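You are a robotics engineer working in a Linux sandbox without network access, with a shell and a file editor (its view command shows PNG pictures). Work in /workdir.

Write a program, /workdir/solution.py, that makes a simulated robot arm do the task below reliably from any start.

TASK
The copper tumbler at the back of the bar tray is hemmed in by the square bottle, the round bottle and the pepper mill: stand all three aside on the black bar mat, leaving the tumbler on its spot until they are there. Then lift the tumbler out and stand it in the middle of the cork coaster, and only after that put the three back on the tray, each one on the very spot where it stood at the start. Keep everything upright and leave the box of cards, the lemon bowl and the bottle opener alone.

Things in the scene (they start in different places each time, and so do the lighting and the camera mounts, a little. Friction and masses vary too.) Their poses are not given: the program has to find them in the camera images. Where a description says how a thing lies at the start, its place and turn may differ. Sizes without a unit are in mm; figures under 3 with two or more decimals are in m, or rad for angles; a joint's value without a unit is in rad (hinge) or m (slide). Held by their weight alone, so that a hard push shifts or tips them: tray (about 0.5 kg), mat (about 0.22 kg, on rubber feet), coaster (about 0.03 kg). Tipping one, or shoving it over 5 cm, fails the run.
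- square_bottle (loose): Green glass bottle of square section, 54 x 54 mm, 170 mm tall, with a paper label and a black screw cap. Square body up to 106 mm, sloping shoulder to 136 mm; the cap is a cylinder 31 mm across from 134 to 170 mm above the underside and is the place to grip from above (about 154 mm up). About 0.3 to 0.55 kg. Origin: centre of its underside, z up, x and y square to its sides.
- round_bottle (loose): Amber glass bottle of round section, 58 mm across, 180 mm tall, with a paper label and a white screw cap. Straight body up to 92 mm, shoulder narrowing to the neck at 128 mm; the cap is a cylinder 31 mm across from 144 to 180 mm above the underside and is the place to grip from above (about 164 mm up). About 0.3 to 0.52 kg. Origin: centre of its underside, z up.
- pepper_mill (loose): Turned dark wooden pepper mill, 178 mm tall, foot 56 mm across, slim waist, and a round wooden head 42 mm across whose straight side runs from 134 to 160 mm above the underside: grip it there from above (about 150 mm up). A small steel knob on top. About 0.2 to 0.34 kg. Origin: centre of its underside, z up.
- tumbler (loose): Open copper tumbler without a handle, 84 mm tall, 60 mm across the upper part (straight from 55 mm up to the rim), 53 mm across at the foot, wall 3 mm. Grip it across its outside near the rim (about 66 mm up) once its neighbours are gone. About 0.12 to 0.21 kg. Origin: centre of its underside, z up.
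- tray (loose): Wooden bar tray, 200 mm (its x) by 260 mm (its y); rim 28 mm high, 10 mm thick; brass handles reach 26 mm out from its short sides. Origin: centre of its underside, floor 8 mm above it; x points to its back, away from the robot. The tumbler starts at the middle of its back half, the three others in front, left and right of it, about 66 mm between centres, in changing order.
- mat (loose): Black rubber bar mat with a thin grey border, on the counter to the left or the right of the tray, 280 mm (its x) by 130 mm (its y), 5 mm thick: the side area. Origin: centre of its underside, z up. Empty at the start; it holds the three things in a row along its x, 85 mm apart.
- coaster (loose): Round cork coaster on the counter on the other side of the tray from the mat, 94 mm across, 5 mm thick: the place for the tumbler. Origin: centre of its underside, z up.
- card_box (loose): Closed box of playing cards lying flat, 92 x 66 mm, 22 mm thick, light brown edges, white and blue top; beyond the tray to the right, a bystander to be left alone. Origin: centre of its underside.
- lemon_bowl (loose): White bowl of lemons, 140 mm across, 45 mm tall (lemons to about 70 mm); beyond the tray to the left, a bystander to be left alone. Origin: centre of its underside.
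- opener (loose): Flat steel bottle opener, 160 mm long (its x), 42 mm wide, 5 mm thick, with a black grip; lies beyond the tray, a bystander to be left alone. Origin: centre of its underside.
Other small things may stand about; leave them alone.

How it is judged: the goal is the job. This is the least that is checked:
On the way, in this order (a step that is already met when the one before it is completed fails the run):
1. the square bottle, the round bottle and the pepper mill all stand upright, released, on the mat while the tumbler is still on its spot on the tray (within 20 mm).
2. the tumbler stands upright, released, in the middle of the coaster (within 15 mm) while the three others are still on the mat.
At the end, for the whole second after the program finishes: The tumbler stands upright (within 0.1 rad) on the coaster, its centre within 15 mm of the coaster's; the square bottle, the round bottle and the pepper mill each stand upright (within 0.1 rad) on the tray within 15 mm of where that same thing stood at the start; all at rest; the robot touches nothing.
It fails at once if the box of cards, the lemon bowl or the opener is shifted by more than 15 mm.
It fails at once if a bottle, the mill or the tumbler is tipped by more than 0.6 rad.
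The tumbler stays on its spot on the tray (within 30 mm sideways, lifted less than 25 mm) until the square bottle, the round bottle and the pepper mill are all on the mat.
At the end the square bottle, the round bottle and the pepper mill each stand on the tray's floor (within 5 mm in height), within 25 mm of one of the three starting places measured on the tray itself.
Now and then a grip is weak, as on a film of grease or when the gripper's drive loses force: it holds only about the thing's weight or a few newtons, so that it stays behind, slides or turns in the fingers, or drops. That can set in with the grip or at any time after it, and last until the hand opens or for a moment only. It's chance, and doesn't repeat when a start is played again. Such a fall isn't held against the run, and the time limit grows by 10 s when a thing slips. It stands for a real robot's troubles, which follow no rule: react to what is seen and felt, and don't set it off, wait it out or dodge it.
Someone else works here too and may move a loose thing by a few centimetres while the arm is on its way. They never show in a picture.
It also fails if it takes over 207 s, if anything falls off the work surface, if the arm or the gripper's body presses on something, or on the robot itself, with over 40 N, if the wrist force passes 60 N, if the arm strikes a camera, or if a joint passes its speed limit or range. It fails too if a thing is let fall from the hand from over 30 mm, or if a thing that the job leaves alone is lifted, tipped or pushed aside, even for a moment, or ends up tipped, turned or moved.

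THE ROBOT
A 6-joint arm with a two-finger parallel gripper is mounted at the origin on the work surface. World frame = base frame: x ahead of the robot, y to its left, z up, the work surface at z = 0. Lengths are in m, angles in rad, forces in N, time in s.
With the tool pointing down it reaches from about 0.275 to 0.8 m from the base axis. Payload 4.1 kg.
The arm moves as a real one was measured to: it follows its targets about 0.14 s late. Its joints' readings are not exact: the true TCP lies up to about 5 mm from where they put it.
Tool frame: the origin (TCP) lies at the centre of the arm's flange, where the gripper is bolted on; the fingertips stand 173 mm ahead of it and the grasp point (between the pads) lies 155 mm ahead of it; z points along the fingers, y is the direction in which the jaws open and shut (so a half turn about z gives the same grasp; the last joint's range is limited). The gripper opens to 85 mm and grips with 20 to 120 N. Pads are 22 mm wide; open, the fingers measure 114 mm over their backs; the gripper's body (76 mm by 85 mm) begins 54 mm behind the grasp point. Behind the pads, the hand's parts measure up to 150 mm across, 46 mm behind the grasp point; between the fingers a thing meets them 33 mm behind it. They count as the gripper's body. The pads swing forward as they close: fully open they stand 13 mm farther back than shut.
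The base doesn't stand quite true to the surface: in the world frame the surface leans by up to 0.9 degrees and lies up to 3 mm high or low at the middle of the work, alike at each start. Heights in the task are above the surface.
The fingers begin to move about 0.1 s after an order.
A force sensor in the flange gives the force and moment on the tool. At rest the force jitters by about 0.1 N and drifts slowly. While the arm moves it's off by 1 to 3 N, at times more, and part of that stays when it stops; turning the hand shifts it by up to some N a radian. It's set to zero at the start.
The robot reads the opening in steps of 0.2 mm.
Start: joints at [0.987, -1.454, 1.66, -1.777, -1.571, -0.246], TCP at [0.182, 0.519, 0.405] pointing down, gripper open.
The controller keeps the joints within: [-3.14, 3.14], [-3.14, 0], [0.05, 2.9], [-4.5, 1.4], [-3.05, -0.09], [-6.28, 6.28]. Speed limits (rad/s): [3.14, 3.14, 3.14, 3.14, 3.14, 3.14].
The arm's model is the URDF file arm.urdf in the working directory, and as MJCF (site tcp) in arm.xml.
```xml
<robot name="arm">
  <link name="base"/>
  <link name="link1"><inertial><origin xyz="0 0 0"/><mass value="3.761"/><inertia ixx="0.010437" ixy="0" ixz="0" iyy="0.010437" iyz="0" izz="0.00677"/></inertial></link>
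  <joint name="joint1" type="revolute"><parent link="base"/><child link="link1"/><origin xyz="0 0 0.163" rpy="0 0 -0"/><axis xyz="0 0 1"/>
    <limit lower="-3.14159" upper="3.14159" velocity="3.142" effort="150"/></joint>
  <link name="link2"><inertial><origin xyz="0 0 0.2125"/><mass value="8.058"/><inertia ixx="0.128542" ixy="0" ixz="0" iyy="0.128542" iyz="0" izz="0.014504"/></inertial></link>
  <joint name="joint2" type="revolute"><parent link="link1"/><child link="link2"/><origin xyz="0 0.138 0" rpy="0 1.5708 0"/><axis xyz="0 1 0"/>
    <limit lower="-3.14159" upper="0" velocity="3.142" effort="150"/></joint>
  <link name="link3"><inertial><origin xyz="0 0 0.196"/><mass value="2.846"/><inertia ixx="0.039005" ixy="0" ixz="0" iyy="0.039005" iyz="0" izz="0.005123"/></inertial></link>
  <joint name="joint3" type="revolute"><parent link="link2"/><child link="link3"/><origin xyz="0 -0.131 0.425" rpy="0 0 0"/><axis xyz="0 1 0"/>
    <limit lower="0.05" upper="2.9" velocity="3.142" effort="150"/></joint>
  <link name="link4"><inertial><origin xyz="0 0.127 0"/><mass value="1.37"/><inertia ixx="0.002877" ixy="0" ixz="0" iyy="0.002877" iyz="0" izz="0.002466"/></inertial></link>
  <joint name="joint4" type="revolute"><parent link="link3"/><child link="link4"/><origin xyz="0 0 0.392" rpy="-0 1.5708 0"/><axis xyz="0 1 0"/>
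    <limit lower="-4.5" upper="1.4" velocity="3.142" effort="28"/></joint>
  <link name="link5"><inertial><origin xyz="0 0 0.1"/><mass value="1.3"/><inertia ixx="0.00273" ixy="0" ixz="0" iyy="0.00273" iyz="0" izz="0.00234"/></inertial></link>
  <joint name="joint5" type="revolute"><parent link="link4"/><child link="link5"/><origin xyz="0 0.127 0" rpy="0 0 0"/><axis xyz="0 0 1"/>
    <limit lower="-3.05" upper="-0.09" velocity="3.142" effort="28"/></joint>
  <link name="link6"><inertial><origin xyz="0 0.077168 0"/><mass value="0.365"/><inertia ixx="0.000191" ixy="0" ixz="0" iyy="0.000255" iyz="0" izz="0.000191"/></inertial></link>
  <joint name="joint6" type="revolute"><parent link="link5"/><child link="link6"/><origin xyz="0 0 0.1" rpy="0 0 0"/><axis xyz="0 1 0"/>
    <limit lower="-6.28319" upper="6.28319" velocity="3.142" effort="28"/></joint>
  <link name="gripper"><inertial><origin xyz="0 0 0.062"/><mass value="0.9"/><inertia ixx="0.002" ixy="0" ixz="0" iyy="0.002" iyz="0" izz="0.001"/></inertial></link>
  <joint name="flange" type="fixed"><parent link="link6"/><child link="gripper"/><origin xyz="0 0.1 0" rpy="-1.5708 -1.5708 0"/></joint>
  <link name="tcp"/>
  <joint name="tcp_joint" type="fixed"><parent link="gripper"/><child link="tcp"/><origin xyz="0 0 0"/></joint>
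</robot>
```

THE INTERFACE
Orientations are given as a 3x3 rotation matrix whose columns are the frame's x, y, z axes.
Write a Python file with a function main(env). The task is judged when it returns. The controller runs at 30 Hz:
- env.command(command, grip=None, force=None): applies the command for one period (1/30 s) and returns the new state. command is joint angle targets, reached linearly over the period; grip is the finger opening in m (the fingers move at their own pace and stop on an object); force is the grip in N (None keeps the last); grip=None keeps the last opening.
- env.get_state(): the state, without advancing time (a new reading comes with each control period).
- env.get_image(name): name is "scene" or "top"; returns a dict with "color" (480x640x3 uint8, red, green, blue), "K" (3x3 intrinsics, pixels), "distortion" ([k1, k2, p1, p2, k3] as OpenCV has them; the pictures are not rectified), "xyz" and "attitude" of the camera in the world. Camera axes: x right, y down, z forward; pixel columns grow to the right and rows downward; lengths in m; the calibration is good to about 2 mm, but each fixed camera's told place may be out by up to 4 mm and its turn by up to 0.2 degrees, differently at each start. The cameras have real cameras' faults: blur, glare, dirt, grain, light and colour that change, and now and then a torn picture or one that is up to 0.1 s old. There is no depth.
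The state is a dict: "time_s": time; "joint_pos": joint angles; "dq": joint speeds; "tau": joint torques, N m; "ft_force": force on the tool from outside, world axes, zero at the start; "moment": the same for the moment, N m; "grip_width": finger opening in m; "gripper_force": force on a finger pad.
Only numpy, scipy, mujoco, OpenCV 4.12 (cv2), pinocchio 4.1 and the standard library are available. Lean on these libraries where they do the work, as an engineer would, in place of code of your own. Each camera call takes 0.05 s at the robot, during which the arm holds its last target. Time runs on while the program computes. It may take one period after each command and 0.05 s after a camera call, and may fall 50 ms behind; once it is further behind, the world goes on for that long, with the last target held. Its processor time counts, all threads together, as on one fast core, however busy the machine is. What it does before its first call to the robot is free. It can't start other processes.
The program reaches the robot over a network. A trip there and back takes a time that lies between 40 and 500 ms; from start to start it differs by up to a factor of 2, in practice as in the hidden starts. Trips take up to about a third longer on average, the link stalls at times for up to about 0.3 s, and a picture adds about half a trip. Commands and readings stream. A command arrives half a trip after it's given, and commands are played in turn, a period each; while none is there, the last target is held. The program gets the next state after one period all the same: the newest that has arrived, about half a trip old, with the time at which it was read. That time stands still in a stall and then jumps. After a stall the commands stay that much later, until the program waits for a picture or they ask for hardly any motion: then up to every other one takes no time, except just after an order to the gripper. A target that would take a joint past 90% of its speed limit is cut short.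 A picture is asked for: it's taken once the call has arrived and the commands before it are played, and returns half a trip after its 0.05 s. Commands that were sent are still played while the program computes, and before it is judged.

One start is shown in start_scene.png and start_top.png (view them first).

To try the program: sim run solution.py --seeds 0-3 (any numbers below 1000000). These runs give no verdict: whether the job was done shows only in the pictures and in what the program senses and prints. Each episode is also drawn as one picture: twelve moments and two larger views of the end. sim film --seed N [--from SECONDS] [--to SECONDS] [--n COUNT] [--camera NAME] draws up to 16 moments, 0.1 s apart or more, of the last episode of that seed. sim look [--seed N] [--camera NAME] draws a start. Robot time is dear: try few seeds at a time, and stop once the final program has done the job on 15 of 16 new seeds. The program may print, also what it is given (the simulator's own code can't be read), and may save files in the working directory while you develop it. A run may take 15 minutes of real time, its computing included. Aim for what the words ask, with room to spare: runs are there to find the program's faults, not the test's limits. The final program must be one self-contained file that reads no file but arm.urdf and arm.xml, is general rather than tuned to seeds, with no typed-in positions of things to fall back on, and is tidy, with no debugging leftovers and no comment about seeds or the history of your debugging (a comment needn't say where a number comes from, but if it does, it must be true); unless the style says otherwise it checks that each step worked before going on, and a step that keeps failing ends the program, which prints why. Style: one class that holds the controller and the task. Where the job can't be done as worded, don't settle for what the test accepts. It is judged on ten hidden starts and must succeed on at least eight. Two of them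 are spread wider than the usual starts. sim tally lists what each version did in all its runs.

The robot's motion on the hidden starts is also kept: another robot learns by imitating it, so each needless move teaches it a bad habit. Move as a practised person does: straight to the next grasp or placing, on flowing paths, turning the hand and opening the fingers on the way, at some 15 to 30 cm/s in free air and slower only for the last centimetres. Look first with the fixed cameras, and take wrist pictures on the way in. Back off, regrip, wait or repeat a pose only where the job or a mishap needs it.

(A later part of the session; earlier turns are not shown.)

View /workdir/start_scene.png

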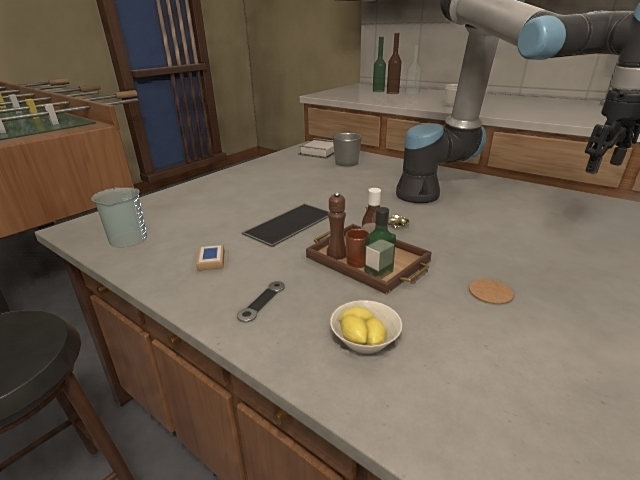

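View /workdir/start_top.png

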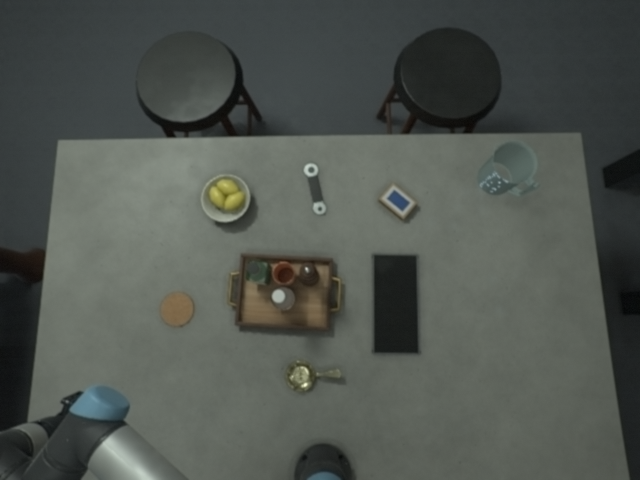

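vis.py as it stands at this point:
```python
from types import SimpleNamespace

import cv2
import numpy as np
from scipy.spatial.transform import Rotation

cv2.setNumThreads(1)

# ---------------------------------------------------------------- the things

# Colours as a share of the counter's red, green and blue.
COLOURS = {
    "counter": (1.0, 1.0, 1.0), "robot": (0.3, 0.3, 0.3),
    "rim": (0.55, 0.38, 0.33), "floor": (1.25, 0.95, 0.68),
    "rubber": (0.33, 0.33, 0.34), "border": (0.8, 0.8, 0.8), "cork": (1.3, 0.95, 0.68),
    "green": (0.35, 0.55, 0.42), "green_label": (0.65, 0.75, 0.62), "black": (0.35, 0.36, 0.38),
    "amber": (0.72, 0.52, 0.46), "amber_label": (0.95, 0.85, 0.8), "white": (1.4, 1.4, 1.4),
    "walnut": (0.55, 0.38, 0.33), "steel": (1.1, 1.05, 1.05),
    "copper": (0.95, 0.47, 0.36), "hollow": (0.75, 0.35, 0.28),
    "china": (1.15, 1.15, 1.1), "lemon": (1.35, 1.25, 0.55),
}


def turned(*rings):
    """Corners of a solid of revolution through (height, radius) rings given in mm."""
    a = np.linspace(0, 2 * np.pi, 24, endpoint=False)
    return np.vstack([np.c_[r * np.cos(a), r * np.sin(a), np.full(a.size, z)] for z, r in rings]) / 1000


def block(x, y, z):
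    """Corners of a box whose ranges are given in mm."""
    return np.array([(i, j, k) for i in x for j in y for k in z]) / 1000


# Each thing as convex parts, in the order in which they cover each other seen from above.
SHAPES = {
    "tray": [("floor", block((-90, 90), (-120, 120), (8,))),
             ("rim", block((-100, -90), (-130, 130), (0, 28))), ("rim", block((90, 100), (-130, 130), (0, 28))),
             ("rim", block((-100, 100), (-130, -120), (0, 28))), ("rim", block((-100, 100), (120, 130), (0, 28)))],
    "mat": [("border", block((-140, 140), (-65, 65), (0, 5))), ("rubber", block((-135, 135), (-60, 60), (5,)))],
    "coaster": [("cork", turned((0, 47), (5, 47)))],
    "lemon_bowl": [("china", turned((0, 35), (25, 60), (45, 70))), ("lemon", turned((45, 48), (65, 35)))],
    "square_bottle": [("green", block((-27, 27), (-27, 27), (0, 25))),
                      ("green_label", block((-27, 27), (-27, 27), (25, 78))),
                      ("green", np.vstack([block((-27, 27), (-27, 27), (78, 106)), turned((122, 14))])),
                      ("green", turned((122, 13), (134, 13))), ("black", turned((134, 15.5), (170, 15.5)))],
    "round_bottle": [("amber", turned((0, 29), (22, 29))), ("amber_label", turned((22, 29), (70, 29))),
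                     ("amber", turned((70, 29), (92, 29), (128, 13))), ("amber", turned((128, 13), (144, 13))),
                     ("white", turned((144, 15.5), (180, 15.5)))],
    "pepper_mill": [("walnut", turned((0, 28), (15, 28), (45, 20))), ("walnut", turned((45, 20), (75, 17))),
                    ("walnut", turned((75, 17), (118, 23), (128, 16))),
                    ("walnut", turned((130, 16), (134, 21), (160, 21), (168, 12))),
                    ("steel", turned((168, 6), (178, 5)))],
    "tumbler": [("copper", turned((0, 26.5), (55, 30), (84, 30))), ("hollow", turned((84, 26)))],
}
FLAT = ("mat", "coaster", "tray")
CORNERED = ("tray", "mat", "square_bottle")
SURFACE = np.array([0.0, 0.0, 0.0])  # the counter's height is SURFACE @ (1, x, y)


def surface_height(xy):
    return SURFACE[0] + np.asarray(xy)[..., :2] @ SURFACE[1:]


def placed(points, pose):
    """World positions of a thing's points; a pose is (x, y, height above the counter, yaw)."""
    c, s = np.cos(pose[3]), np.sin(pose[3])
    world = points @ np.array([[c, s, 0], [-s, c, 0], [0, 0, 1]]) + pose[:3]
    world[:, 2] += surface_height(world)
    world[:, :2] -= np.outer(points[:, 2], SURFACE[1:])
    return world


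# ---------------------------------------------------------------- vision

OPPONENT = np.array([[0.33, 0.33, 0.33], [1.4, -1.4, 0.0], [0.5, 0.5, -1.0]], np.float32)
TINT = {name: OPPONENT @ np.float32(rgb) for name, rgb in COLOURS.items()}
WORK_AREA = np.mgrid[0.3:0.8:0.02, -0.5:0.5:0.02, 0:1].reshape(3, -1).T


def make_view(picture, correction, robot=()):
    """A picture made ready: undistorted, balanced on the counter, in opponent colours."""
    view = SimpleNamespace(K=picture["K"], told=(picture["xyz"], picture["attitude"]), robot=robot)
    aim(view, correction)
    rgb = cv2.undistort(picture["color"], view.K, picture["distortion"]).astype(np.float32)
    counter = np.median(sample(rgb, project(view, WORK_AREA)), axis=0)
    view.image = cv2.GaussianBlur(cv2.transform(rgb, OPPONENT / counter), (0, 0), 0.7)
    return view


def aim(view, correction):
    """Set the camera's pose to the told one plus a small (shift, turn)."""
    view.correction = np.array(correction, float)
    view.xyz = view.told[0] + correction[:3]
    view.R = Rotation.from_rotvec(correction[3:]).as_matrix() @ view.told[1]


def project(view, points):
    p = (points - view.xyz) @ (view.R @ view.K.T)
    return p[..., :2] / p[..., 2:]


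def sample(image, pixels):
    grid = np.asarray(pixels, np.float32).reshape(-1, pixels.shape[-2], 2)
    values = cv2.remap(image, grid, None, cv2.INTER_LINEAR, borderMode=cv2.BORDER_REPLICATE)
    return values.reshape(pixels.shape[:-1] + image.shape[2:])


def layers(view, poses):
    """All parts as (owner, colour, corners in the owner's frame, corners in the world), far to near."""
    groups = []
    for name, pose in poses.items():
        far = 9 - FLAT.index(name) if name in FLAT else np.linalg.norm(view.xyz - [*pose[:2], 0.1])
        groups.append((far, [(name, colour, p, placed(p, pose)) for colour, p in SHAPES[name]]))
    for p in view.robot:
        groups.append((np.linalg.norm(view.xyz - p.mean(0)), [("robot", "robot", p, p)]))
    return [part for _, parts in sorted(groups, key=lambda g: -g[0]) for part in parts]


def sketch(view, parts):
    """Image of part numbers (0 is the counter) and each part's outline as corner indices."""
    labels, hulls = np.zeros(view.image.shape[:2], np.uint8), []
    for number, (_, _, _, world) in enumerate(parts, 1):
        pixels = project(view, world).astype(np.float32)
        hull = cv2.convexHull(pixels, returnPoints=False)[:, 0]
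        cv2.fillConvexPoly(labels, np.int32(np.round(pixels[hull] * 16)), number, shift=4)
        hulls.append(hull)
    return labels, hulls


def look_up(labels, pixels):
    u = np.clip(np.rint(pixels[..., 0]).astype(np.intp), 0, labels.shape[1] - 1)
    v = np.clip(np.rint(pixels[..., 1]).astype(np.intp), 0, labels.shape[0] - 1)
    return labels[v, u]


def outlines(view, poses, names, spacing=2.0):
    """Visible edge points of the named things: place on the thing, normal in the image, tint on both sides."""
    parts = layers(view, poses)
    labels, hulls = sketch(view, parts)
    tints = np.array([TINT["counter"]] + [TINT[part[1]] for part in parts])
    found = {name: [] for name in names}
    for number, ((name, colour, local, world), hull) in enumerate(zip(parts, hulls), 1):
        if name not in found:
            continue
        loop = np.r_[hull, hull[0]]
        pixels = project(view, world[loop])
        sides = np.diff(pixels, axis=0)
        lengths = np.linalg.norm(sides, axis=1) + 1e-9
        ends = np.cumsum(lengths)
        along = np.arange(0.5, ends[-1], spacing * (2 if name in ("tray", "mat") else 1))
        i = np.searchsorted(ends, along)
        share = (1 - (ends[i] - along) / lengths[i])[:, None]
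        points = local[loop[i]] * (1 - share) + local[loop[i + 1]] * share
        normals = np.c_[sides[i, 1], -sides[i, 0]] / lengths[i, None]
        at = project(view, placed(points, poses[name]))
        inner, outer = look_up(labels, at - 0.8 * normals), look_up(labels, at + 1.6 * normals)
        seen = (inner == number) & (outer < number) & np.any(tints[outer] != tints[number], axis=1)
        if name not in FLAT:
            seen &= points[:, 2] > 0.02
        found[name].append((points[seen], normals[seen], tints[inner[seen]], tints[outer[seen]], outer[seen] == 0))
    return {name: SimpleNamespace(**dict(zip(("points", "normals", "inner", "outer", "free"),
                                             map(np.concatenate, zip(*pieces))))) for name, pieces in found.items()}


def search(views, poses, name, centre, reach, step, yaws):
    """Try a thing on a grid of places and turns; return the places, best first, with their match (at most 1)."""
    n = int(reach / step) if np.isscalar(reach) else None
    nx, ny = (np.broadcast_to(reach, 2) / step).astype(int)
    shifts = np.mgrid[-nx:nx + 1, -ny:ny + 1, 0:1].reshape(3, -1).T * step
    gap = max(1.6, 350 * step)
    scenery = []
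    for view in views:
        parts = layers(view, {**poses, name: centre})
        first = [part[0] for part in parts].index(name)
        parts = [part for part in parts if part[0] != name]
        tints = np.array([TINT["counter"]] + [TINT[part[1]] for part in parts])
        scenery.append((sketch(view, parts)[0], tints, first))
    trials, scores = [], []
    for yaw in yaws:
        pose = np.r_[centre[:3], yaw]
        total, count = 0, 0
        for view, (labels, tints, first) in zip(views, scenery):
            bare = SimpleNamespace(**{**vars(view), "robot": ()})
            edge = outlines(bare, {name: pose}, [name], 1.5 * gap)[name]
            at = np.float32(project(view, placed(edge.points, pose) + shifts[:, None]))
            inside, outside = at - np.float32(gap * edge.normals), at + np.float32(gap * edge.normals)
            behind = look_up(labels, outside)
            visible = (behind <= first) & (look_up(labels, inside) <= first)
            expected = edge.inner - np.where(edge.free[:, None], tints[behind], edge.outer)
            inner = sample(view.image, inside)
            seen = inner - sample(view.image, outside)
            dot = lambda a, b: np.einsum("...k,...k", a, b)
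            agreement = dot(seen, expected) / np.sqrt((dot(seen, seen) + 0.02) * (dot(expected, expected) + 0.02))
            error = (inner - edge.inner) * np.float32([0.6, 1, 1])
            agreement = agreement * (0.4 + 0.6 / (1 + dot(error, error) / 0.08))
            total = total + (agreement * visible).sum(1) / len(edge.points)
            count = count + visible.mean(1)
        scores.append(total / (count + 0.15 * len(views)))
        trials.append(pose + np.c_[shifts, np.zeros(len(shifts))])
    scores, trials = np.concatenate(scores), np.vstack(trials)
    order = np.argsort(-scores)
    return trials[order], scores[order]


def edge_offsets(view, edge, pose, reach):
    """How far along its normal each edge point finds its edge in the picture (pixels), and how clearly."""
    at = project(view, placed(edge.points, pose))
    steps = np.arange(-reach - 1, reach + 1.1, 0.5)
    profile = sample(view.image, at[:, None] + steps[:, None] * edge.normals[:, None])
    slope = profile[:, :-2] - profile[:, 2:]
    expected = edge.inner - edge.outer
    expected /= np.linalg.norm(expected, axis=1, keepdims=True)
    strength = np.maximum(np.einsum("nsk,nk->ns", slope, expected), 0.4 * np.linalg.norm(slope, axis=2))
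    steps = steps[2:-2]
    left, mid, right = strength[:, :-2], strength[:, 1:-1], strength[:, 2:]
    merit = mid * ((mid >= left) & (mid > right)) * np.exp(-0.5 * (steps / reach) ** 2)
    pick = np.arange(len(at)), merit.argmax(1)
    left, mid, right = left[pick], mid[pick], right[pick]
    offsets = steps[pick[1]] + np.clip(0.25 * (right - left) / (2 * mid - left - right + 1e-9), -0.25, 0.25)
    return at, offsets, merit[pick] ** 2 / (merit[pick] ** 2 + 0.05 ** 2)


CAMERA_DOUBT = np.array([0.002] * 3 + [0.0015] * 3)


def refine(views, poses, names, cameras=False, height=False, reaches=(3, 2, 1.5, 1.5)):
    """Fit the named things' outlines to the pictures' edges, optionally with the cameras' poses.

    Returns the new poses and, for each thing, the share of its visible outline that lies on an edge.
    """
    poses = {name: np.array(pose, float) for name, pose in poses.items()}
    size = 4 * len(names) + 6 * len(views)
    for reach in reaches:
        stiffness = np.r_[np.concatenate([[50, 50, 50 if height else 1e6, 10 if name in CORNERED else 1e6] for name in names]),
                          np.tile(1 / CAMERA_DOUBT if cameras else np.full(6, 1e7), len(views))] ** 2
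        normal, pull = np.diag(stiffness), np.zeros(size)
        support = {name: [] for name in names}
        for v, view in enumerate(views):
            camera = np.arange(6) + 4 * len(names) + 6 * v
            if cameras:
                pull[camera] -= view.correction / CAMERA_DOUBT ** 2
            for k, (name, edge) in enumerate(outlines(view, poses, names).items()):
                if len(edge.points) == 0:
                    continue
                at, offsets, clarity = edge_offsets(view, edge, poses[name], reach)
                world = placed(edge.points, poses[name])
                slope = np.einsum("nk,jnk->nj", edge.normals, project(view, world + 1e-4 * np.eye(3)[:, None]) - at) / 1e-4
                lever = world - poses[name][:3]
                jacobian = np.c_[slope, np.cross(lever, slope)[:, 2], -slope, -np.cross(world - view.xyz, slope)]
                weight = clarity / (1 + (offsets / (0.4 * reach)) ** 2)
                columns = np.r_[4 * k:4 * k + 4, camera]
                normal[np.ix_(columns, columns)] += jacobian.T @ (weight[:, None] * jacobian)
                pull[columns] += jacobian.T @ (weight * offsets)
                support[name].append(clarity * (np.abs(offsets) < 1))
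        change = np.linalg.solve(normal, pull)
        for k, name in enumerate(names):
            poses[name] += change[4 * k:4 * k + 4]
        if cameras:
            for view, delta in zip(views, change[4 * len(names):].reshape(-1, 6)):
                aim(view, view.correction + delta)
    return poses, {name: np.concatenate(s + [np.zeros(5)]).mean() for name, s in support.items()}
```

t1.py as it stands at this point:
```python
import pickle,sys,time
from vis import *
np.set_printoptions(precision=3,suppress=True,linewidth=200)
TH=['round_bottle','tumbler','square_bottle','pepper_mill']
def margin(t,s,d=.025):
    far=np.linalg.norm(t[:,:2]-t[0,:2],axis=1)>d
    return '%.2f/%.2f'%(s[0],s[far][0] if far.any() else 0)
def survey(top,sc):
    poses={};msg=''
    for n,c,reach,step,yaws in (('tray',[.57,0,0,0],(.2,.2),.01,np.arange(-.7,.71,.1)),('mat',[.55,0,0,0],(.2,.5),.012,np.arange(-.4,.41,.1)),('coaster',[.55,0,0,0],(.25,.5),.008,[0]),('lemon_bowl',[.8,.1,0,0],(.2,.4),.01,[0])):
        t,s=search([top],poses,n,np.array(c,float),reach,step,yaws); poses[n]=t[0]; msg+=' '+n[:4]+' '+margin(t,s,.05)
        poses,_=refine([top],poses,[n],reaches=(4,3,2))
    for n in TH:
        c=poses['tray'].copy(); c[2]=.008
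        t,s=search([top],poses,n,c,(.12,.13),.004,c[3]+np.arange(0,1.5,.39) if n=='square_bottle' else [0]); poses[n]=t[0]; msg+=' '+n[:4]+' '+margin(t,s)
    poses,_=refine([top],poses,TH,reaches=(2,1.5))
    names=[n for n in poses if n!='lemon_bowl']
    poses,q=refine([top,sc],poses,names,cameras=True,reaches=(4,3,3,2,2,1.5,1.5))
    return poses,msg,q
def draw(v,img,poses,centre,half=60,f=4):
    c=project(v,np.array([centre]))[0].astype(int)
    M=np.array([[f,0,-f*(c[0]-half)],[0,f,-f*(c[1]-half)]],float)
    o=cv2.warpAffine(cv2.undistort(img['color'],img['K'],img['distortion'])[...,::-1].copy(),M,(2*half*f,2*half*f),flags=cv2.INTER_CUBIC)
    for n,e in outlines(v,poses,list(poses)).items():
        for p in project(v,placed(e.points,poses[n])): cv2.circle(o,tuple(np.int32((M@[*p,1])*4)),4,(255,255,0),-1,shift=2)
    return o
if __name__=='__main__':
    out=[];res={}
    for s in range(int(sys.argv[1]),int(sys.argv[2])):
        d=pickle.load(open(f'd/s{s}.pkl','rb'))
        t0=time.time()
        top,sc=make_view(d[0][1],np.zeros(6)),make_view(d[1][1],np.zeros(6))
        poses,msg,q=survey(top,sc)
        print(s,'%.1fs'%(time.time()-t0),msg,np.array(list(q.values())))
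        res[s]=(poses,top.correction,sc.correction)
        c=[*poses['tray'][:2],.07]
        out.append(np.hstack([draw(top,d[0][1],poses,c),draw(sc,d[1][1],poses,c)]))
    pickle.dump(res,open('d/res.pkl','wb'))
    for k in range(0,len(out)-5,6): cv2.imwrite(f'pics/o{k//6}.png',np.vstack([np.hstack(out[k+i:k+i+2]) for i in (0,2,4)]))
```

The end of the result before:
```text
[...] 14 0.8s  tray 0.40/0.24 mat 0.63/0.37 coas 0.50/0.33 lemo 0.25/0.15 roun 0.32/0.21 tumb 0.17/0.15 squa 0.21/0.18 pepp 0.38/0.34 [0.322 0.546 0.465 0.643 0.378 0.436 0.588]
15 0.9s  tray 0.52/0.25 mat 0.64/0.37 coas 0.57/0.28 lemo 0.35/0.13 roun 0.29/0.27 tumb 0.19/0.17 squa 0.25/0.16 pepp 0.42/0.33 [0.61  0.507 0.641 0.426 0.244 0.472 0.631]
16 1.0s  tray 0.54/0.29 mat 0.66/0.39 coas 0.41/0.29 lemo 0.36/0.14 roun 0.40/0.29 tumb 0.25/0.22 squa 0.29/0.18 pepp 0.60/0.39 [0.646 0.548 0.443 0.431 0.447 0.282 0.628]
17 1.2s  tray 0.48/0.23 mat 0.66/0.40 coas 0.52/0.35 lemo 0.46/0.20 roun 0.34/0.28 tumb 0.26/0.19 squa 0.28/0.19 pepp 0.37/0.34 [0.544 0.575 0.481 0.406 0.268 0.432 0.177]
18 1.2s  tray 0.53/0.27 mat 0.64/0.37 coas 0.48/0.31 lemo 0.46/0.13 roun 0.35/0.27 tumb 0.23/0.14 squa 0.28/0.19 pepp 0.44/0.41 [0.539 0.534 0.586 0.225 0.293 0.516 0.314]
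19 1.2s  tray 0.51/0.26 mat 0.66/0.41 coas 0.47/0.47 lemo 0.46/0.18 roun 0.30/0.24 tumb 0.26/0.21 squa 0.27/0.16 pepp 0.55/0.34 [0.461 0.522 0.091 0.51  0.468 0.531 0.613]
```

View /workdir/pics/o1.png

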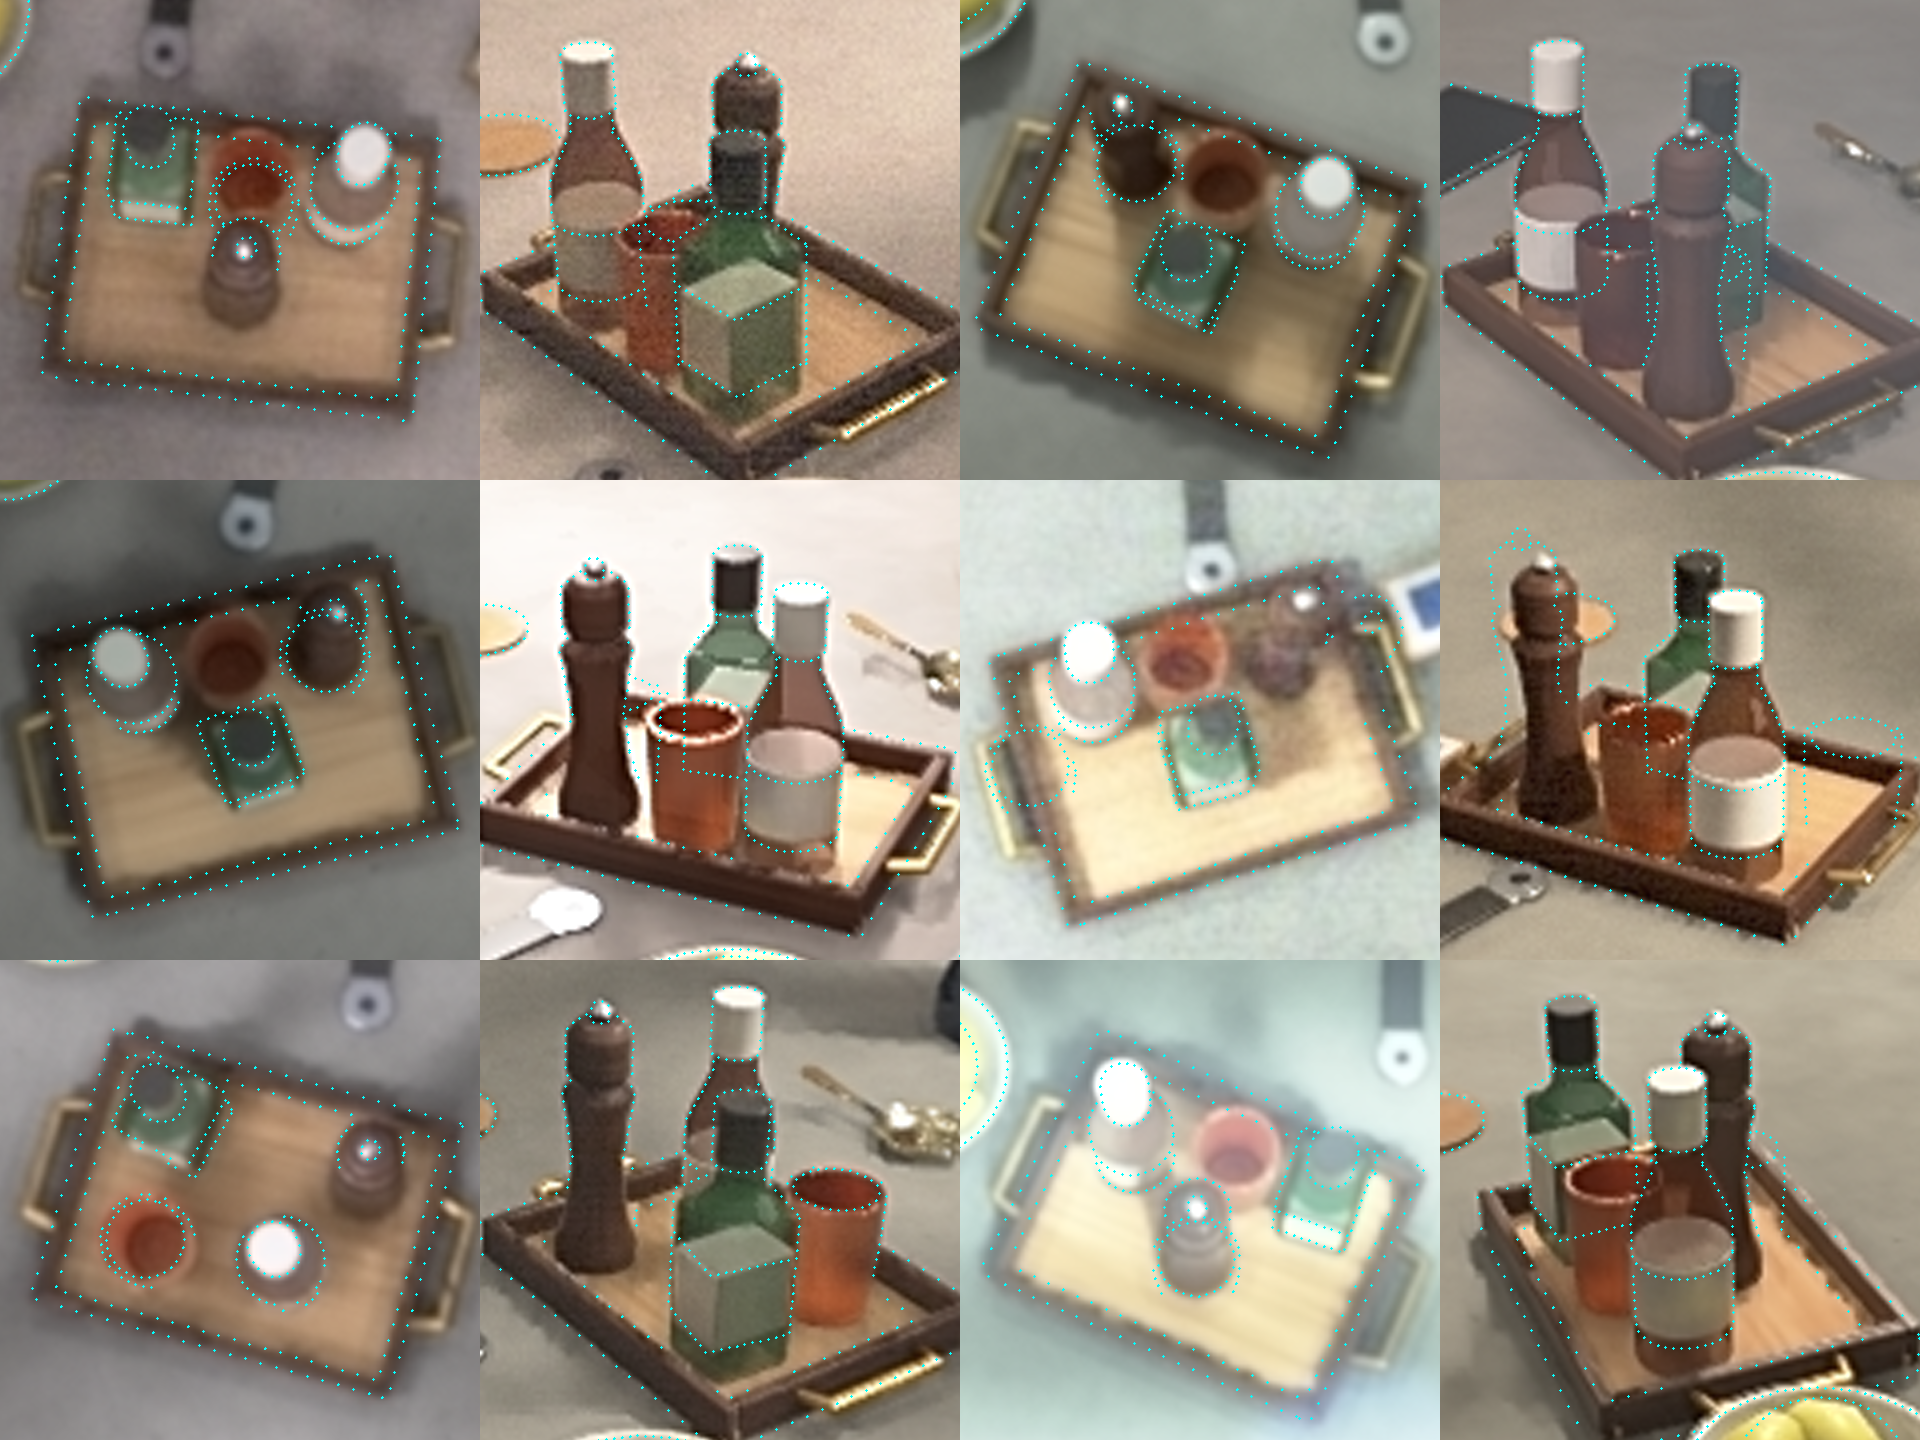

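```bash
cd /workdir; python - <<'E'
import re
s=open('vis.py').read()
a=s.index('def search(');b=s.index('def edge_offsets')
s=s[:a]+'''def portrait(view, name, pose, gap):
    """A lone thing as seen from a camera: its contour, and points all over its face with their tints."""
    parts = [(name, colour, p, placed(p, pose)) for colour, p in SHAPES[name]]
    labels, _ = sketch(view, parts)
    x, y, w, h = cv2.boundingRect(labels)
    pixels = np.mgrid[x + 1:x + w:1.6 * gap, y + 1:y + h:1.6 * gap].reshape(2, -1).T
    number = look_up(labels, pixels)
    pixels, number = pixels[number > 0], number[number > 0] - 1
    middles = np.array([part[3].mean(0) for part in parts])[number]
    rays = np.c_[pixels, np.ones(len(pixels))] @ np.linalg.inv(view.R @ view.K.T)
    across = np.array([0, 0, 1.0]) if name in FLAT else view.R[:, 2]
    face = view.xyz + rays * ((middles - view.xyz) @ across / (rays @ across))[:, None]
    edge = outlines(SimpleNamespace(**{**vars(view), "robot": ()}), {name: pose}, [name], 1.6 * gap)[name]
    edge.points = placed(edge.points, pose)
    return edge, face, np.array([TINT[part[1]] for part in parts])[number]


def dot(a, b):
    return np.einsum("...k,...k", a, b)


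def search(views, poses, name, centre, reach, step, yaws):
    """Try a thing on a grid of places and turns; return the poses, best first, and their match (at most 1)."""
    nx, ny = (np.broadcast_to(reach, 2) / step).astype(int)
    shifts = np.mgrid[-nx:nx + 1, -ny:ny + 1, 0:1].reshape(3, -1).T * step
    gap = max(1.6, 350 * step)
    trials = np.array([[*centre[:3], yaw] for yaw in yaws])[:, None] + np.c_[shifts, np.zeros(len(shifts))]
    total, weight = np.zeros(trials.shape[:2]), np.full(trials.shape[:2], 0.1 * len(views))
    for view in views:
        parts = layers(view, {**poses, name: centre})
        behind = [part[0] for part in parts].index(name)
        parts = [part for part in parts if part[0] != name]
        scenery = sketch(view, parts)[0]
        tints = np.array([TINT["counter"]] + [TINT[part[1]] for part in parts])
        for k, yaw in enumerate(yaws):
            edge, face, face_tints = portrait(view, name, np.r_[centre[:3], yaw], gap)
            at = project(view, edge.points + shifts[:, None])
            inside, outside = at - gap * edge.normals, at + gap * edge.normals
            backdrop = look_up(scenery, outside)
            visible = (backdrop <= behind) & (look_up(scenery, inside) <= behind)
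            expected = edge.inner - np.where(edge.free[:, None], tints[backdrop], edge.outer)
            seen = sample(view.image, inside) - sample(view.image, outside)
            agreement = dot(seen, expected) / np.sqrt((dot(seen, seen) + 0.02) * (dot(expected, expected) + 0.02))
            total[k] += (agreement * visible).mean(1)
            weight[k] += visible.mean(1)
            at = project(view, face + shifts[:, None])
            visible = look_up(scenery, at) <= behind
            error = (sample(view.image, at) - face_tints) / TINT_SPREAD
            total[k] += (visible / (1 + dot(error, error))).mean(1)
            weight[k] += visible.mean(1)
    scores = (total / weight).ravel()
    order = np.argsort(-scores)
    return trials.reshape(-1, 4)[order], scores[order]


'''+s[b:]
s=s.replace('WORK_AREA =','TINT_SPREAD = np.float32([0.5, 0.25, 0.25])\nWORK_AREA =')
s=s.replace('''    counter = np.median(sample(rgb, project(view, WORK_AREA)), axis=0)
    view.image = cv2.GaussianBlur(cv2.transform(rgb, OPPONENT / counter), (0, 0), 0.7)
''','''    rgb = cv2.GaussianBlur(rgb, (0, 0), 0.7)
    area = sample(rgb, project(view, WORK_AREA))
    counter = np.median(area, axis=0)
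    haze = np.percentile((area / counter).mean(1), 1.5) - 0.3
    view.image = cv2.transform(rgb, np.c_[OPPONENT / counter, [-haze, 0, 0]] / (1 - haze))
''').replace('0.3:0.8:0.02, -0.5:0.5:0.02','0.3:0.8:0.01, -0.5:0.5:0.01')
s=s.replace('''("copper", turned((0, 26.5), (55, 30), (84, 30))), ("hollow", turned((84, 26)))]''','''("copper", turned((0, 26.5), (55, 30), (84, 30)))]''')
open('vis.py','w').write(s)
t=open('t1.py').read()
t=t.replace("t,s=search([top],poses,n,c,(.12,.13)","t,s=search([top,sc][:1],poses,n,c,(.12,.13)")
open('t1.py','w').write(t)
E
OMP_NUM_THREADS=1 python t1.py 0 20
cat > t2.py <<'E'
import pickle
from vis import *
np.set_printoptions(precision=2,suppress=True,linewidth=200)
res=pickle.load(open('d/res.pkl','rb'));acc={}
for s,(poses,*cs) in res.items():
    d=pickle.load(open(f'd/s{s}.pkl','rb'))
    for i in (0,1):
        v=make_view(d[i][1],cs[i]);parts=layers(v,poses);lab,_=sketch(v,parts)
        for c in set(p[1] for p in parts):
            m=np.isin(lab,[k+1 for k,p in enumerate(parts) if p[1]==c])
            if m.sum()>8: acc.setdefault((c,i),[]).append(np.median(v.image[m],0))
for c in COLOURS:
    if (c,0) in acc: print('%12s'%c,TINT[c],*[(np.median(acc[c,i],0),np.std(acc[c,i],0)) for i in (0,1)],np.linalg.solve(OPPONENT,(np.median(acc[c,0],0)+np.median(acc[c,1],0))/2))
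E
python t2.py | sed 's/array//g'
```

```text
0 2.6s  tray 0.53/0.35 mat 0.86/0.66 coas 0.58/0.42 lemo 0.60/0.35 roun 0.50/0.49 tumb 0.40/0.38 squa 0.54/0.35 pepp 0.61/0.60 [0.52  0.521 0.583 0.464 0.317 0.608 0.108]
1 2.1s  tray 0.59/0.37 mat 0.85/0.65 coas 0.71/0.42 lemo 0.60/0.35 roun 0.57/0.50 tumb 0.51/0.35 squa 0.55/0.32 pepp 0.56/0.49 [0.546 0.577 0.705 0.476 0.456 0.612 0.685]
2 1.8s  tray 0.50/0.32 mat 0.87/0.67 coas 0.62/0.37 lemo 0.55/0.35 roun 0.56/0.43 tumb 0.43/0.38 squa 0.47/0.37 pepp 0.74/0.52 [0.602 0.574 0.665 0.513 0.279 0.282 0.699]
3 1.8s  tray 0.57/0.37 mat 0.85/0.63 coas 0.62/0.54 lemo 0.49/0.33 roun 0.52/0.45 tumb 0.56/0.37 squa 0.46/0.35 pepp 0.62/0.55 [0.266 0.583 0.681 0.51  0.406 0.443 0.512]
4 1.7s  tray 0.54/0.36 mat 0.80/0.60 coas 0.53/0.44 lemo 0.64/0.32 roun 0.57/0.51 tumb 0.52/0.45 squa 0.54/0.42 pepp 0.73/0.54 [0.392 0.564 0.518 0.661 0.336 0.394 0.692]
5 2.5s  tray 0.55/0.35 mat 0.81/0.59 coas 0.69/0.36 lemo 0.65/0.35 roun 0.43/0.41 tumb 0.51/0.39 squa 0.49/0.38 pepp 0.60/0.59 [0.592 0.578 0.617 0.094 0.415 0.392 0.145]
6 2.3s  tray 0.51/0.31 mat 0.86/0.64 coas 0.52/0.29 lemo 0.62/0.30 roun 0.62/0.53 tumb 0.56/0.40 squa 0.52/0.38 pepp 0.74/0.53 [0.622 0.545 0.516 0.627 0.493 0.35  0.683]
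7 2.3s  tray 0.56/0.33 mat 0.88/0.64 coas 0.59/0.43 lemo 0.61/0.33 roun 0.51/0.43 tumb 0.47/0.33 squa 0.49/0.34 pepp 0.66/0.62 [0.545 0.576 0.598 0.48  0.501 0.424 0.422]
8 1.7s  tray 0.56/0.36 mat 0.85/0.63 coas 0.61/0.39 lemo 0.62/0.32 roun 0.58/0.48 tumb 0.44/0.31 squa 0.50/0.39 pepp 0.66/0.60 [0.513 0.513 0.523 0.495 0.491 0.551 0.708]
9 1.8s  tray 0.59/0.39 mat 0.82/0.61 coas 0.59/0.44 lemo 0.59/0.34 roun 0.57/0.44 tumb 0.58/0.40 squa 0.43/0.31 pepp 0.60/0.57 [0.624 0.481 0.489 0.547 0.529 0.47  0.724]
10 1.7s  tray 0.57/0.38 mat 0.85/0.64 coas 0.65/0.34 lemo 0.60/0.32 roun 0.67/0.54 tumb 0.61/0.41 squa 0.47/0.37 pepp 0.66/0.57 [0.585 0.462 0.612 0.704 0.573 0.389 0.745]
11 1.9s  tray 0.53/0.34 mat 0.76/0.57 coas 0.55/0.42 lemo 0.57/0.35 roun 0.55/0.51 tumb 0.45/0.42 squa 0.48/0.36 pepp 0.70/0.49 [0.357 0.59  0.571 0.396 0.4   0.549 0.659]
12 1.9s  tray 0.49/0.34 mat 0.87/0.66 coas 0.66/0.39 lemo 0.58/0.33 roun 0.56/0.48 tumb 0.48/0.40 squa 0.51/0.46 pepp 0.60/0.60 [0.507 0.619 0.675 0.535 0.256 0.226 0.174]
13 2.1s  tray 0.52/0.33 mat 0.82/0.63 coas 0.63/0.46 lemo 0.65/0.32 roun 0.45/0.45 tumb 0.51/0.33 squa 0.54/0.34 pepp 0.58/0.57 [0.523 0.534 0.622 0.142 0.458 0.555 0.166]
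14 2.1s  tray 0.45/0.32 mat 0.85/0.62 coas 0.64/0.45 lemo 0.48/0.35 roun 0.48/0.39 tumb 0.37/0.25 squa 0.44/0.40 pepp 0.58/0.57 [0.34  0.564 0.521 0.527 0.372 0.252 0.29 ]
15 2.0s  tray 0.55/0.34 mat 0.86/0.64 coas 0.69/0.38 lemo 0.57/0.33 roun 0.48/0.47 tumb 0.48/0.41 squa 0.46/0.35 pepp 0.64/0.59 [0.631 0.508 0.636 0.433 0.467 0.33  0.607]
16 2.4s  tray 0.52/0.35 mat 0.83/0.62 coas 0.53/0.38 lemo 0.55/0.33 roun 0.55/0.47 tumb 0.41/0.35 squa 0.52/0.41 pepp 0.76/0.60 [0.664 0.564 0.49  0.462 0.476 0.346 0.641]
17 2.5s  tray 0.56/0.35 mat 0.86/0.61 coas 0.66/0.44 lemo 0.64/0.36 roun 0.49/0.45 tumb 0.44/0.37 squa 0.56/0.41 pepp 0.75/0.54 [0.579 0.563 0.529 0.173 0.396 0.474 0.564]
18 2.3s  tray 0.51/0.34 mat 0.85/0.64 coas 0.58/0.41 lemo 0.62/0.32 roun 0.52/0.49 tumb 0.44/0.38 squa 0.45/0.41 pepp 0.74/0.57 [0.539 0.525 0.564 0.456 0.543 0.526 0.726]
19 2.6s  tray 0.57/0.41 mat 0.87/0.68 coas 0.60/0.54 lemo 0.60/0.35 roun 0.46/0.46 tumb 0.56/0.39 squa 0.47/0.31 pepp 0.72/0.62 [0.418 0.512 0.649 0.094 0.414 0.566 0.673]
         rim [0.42 0.24 0.13] (([0.54, 0.12, 0.1 ], dtype=float32), ([0.04, 0.03, 0.02], dtype=float32)) (([0.43, 0.12, 0.07], dtype=float32), ([0.05, 0.05, 0.04], dtype=float32)) [0.56 0.48 0.43]
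       floor [0.95 0.42 0.42] (([0.97, 0.24, 0.25], dtype=float32), ([0.14, 0.04, 0.04], dtype=float32)) (([0.98, 0.2 , 0.22], dtype=float32), ([0.21, 0.08, 0.06], dtype=float32)) [1.14 0.99 0.83]
      rubber [ 0.33  0.   -0.01] (([ 0.33, -0.02, -0.03], dtype=float32), ([0.04, 0.02, 0.02], dtype=float32)) (([ 0.42, -0.02, -0.03], dtype=float32), ([0.08, 0.01, 0.02], dtype=float32)) [0.36 0.37 0.4 ]
      border [0.79 0.   0.  ] (([ 0.75, -0.02, -0.04], dtype=float32), ([0.08, 0.02, 0.01], dtype=float32)) (([ 0.74, -0.02, -0.03], dtype=float32), ([0.08, 0.01, 0.01], dtype=float32)) [0.73 0.75 0.77]
        cork [0.97 0.49 0.44] (([1.01, 0.29, 0.3 ], dtype=float32), ([0.12, 0.05, 0.04], dtype=float32)) (([1.  , 0.24, 0.23], dtype=float32), ([0.1 , 0.09, 0.05], dtype=float32)) [1.2  1.01 0.84]
       green [ 0.44 -0.28  0.03] (([ 0.66, -0.06,  0.07], dtype=float32), ([0.07, 0.05, 0.02], dtype=float32)) (([ 0.56, -0.11,  0.04], dtype=float32), ([0.08, 0.09, 0.04], dtype=float32)) [0.6  0.66 0.58]
 green_label [ 0.67 -0.14  0.08] (([0.84, 0.08, 0.13], dtype=float32), ([0.19, 0.06, 0.04], dtype=float32)) (([ 0.65, -0.02,  0.04], dtype=float32), ([0.17, 0.09, 0.04], dtype=float32)) [0.79 0.77 0.7 ]
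       black [ 0.36 -0.01 -0.02] (([ 0.52, -0.05,  0.01], dtype=float32), ([0.07, 0.04, 0.03], dtype=float32)) (([ 0.41, -0.01, -0.01], dtype=float32), ([0.06, 0.02, 0.03], dtype=float32)) [0.46 0.48 0.47]
       amber [0.56 0.28 0.16] (([0.79, 0.12, 0.08], dtype=float32), ([0.1 , 0.04, 0.03], dtype=float32)) (([0.54, 0.16, 0.09], dtype=float32), ([0.14, 0.04, 0.05], dtype=float32)) [0.75 0.65 0.61]
 amber_label [0.86 0.14 0.1 ] (([0.84, 0.16, 0.14], dtype=float32), ([0.2 , 0.05, 0.05], dtype=float32)) (([0.72, 0.05, 0.05], dtype=float32), ([0.21, 0.06, 0.05], dtype=float32)) [0.85 0.78 0.72]
       white [1.39 0.   0.  ] (([ 1.4 ,  0.01, -0.02], dtype=float32), ([0.21, 0.05, 0.03], dtype=float32)) (([ 0.89, -0.01, -0.01], dtype=float32), ([0.24, 0.03, 0.03], dtype=float32)) [1.15 1.15 1.16]
      walnut [0.42 0.24 0.13] (([0.51, 0.17, 0.13], dtype=float32), ([0.09, 0.06, 0.03], dtype=float32)) (([0.44, 0.1 , 0.05], dtype=float32), ([0.17, 0.07, 0.06], dtype=float32)) [0.55 0.46 0.42]
       steel [1.06 0.07 0.03] (([0.82, 0.11, 0.03], dtype=float32), ([0.15, 0.06, 0.05], dtype=float32)) (([ 0.89,  0.01, -0.02], dtype=float32), ([0.15, 0.04, 0.03], dtype=float32)) [0.89 0.84 0.86]
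      copper [0.59 0.67 0.35] (([0.53, 0.4 , 0.23], dtype=float32), ([0.09, 0.05, 0.04], dtype=float32)) (([0.46, 0.32, 0.19], dtype=float32), ([0.06, 0.08, 0.07], dtype=float32)) [0.69 0.44 0.36]
       china [1.12 0.   0.05] (([ 1.14, -0.  ,  0.03], dtype=float32), ([0.09, 0.04, 0.03], dtype=float32)) (([1.01, 0.  , 0.02], dtype=float32), ([0.1 , 0.03, 0.02], dtype=float32)) [1.09 1.09 1.07]
       lemon [1.04 0.14 0.75] (([1.13, 0.13, 0.61], dtype=float32), ([0.09, 0.08, 0.11], dtype=float32)) (([1.05, 0.07, 0.52], dtype=float32), ([0.12, 0.07, 0.09], dtype=float32)) [1.33 1.26 0.72]
```

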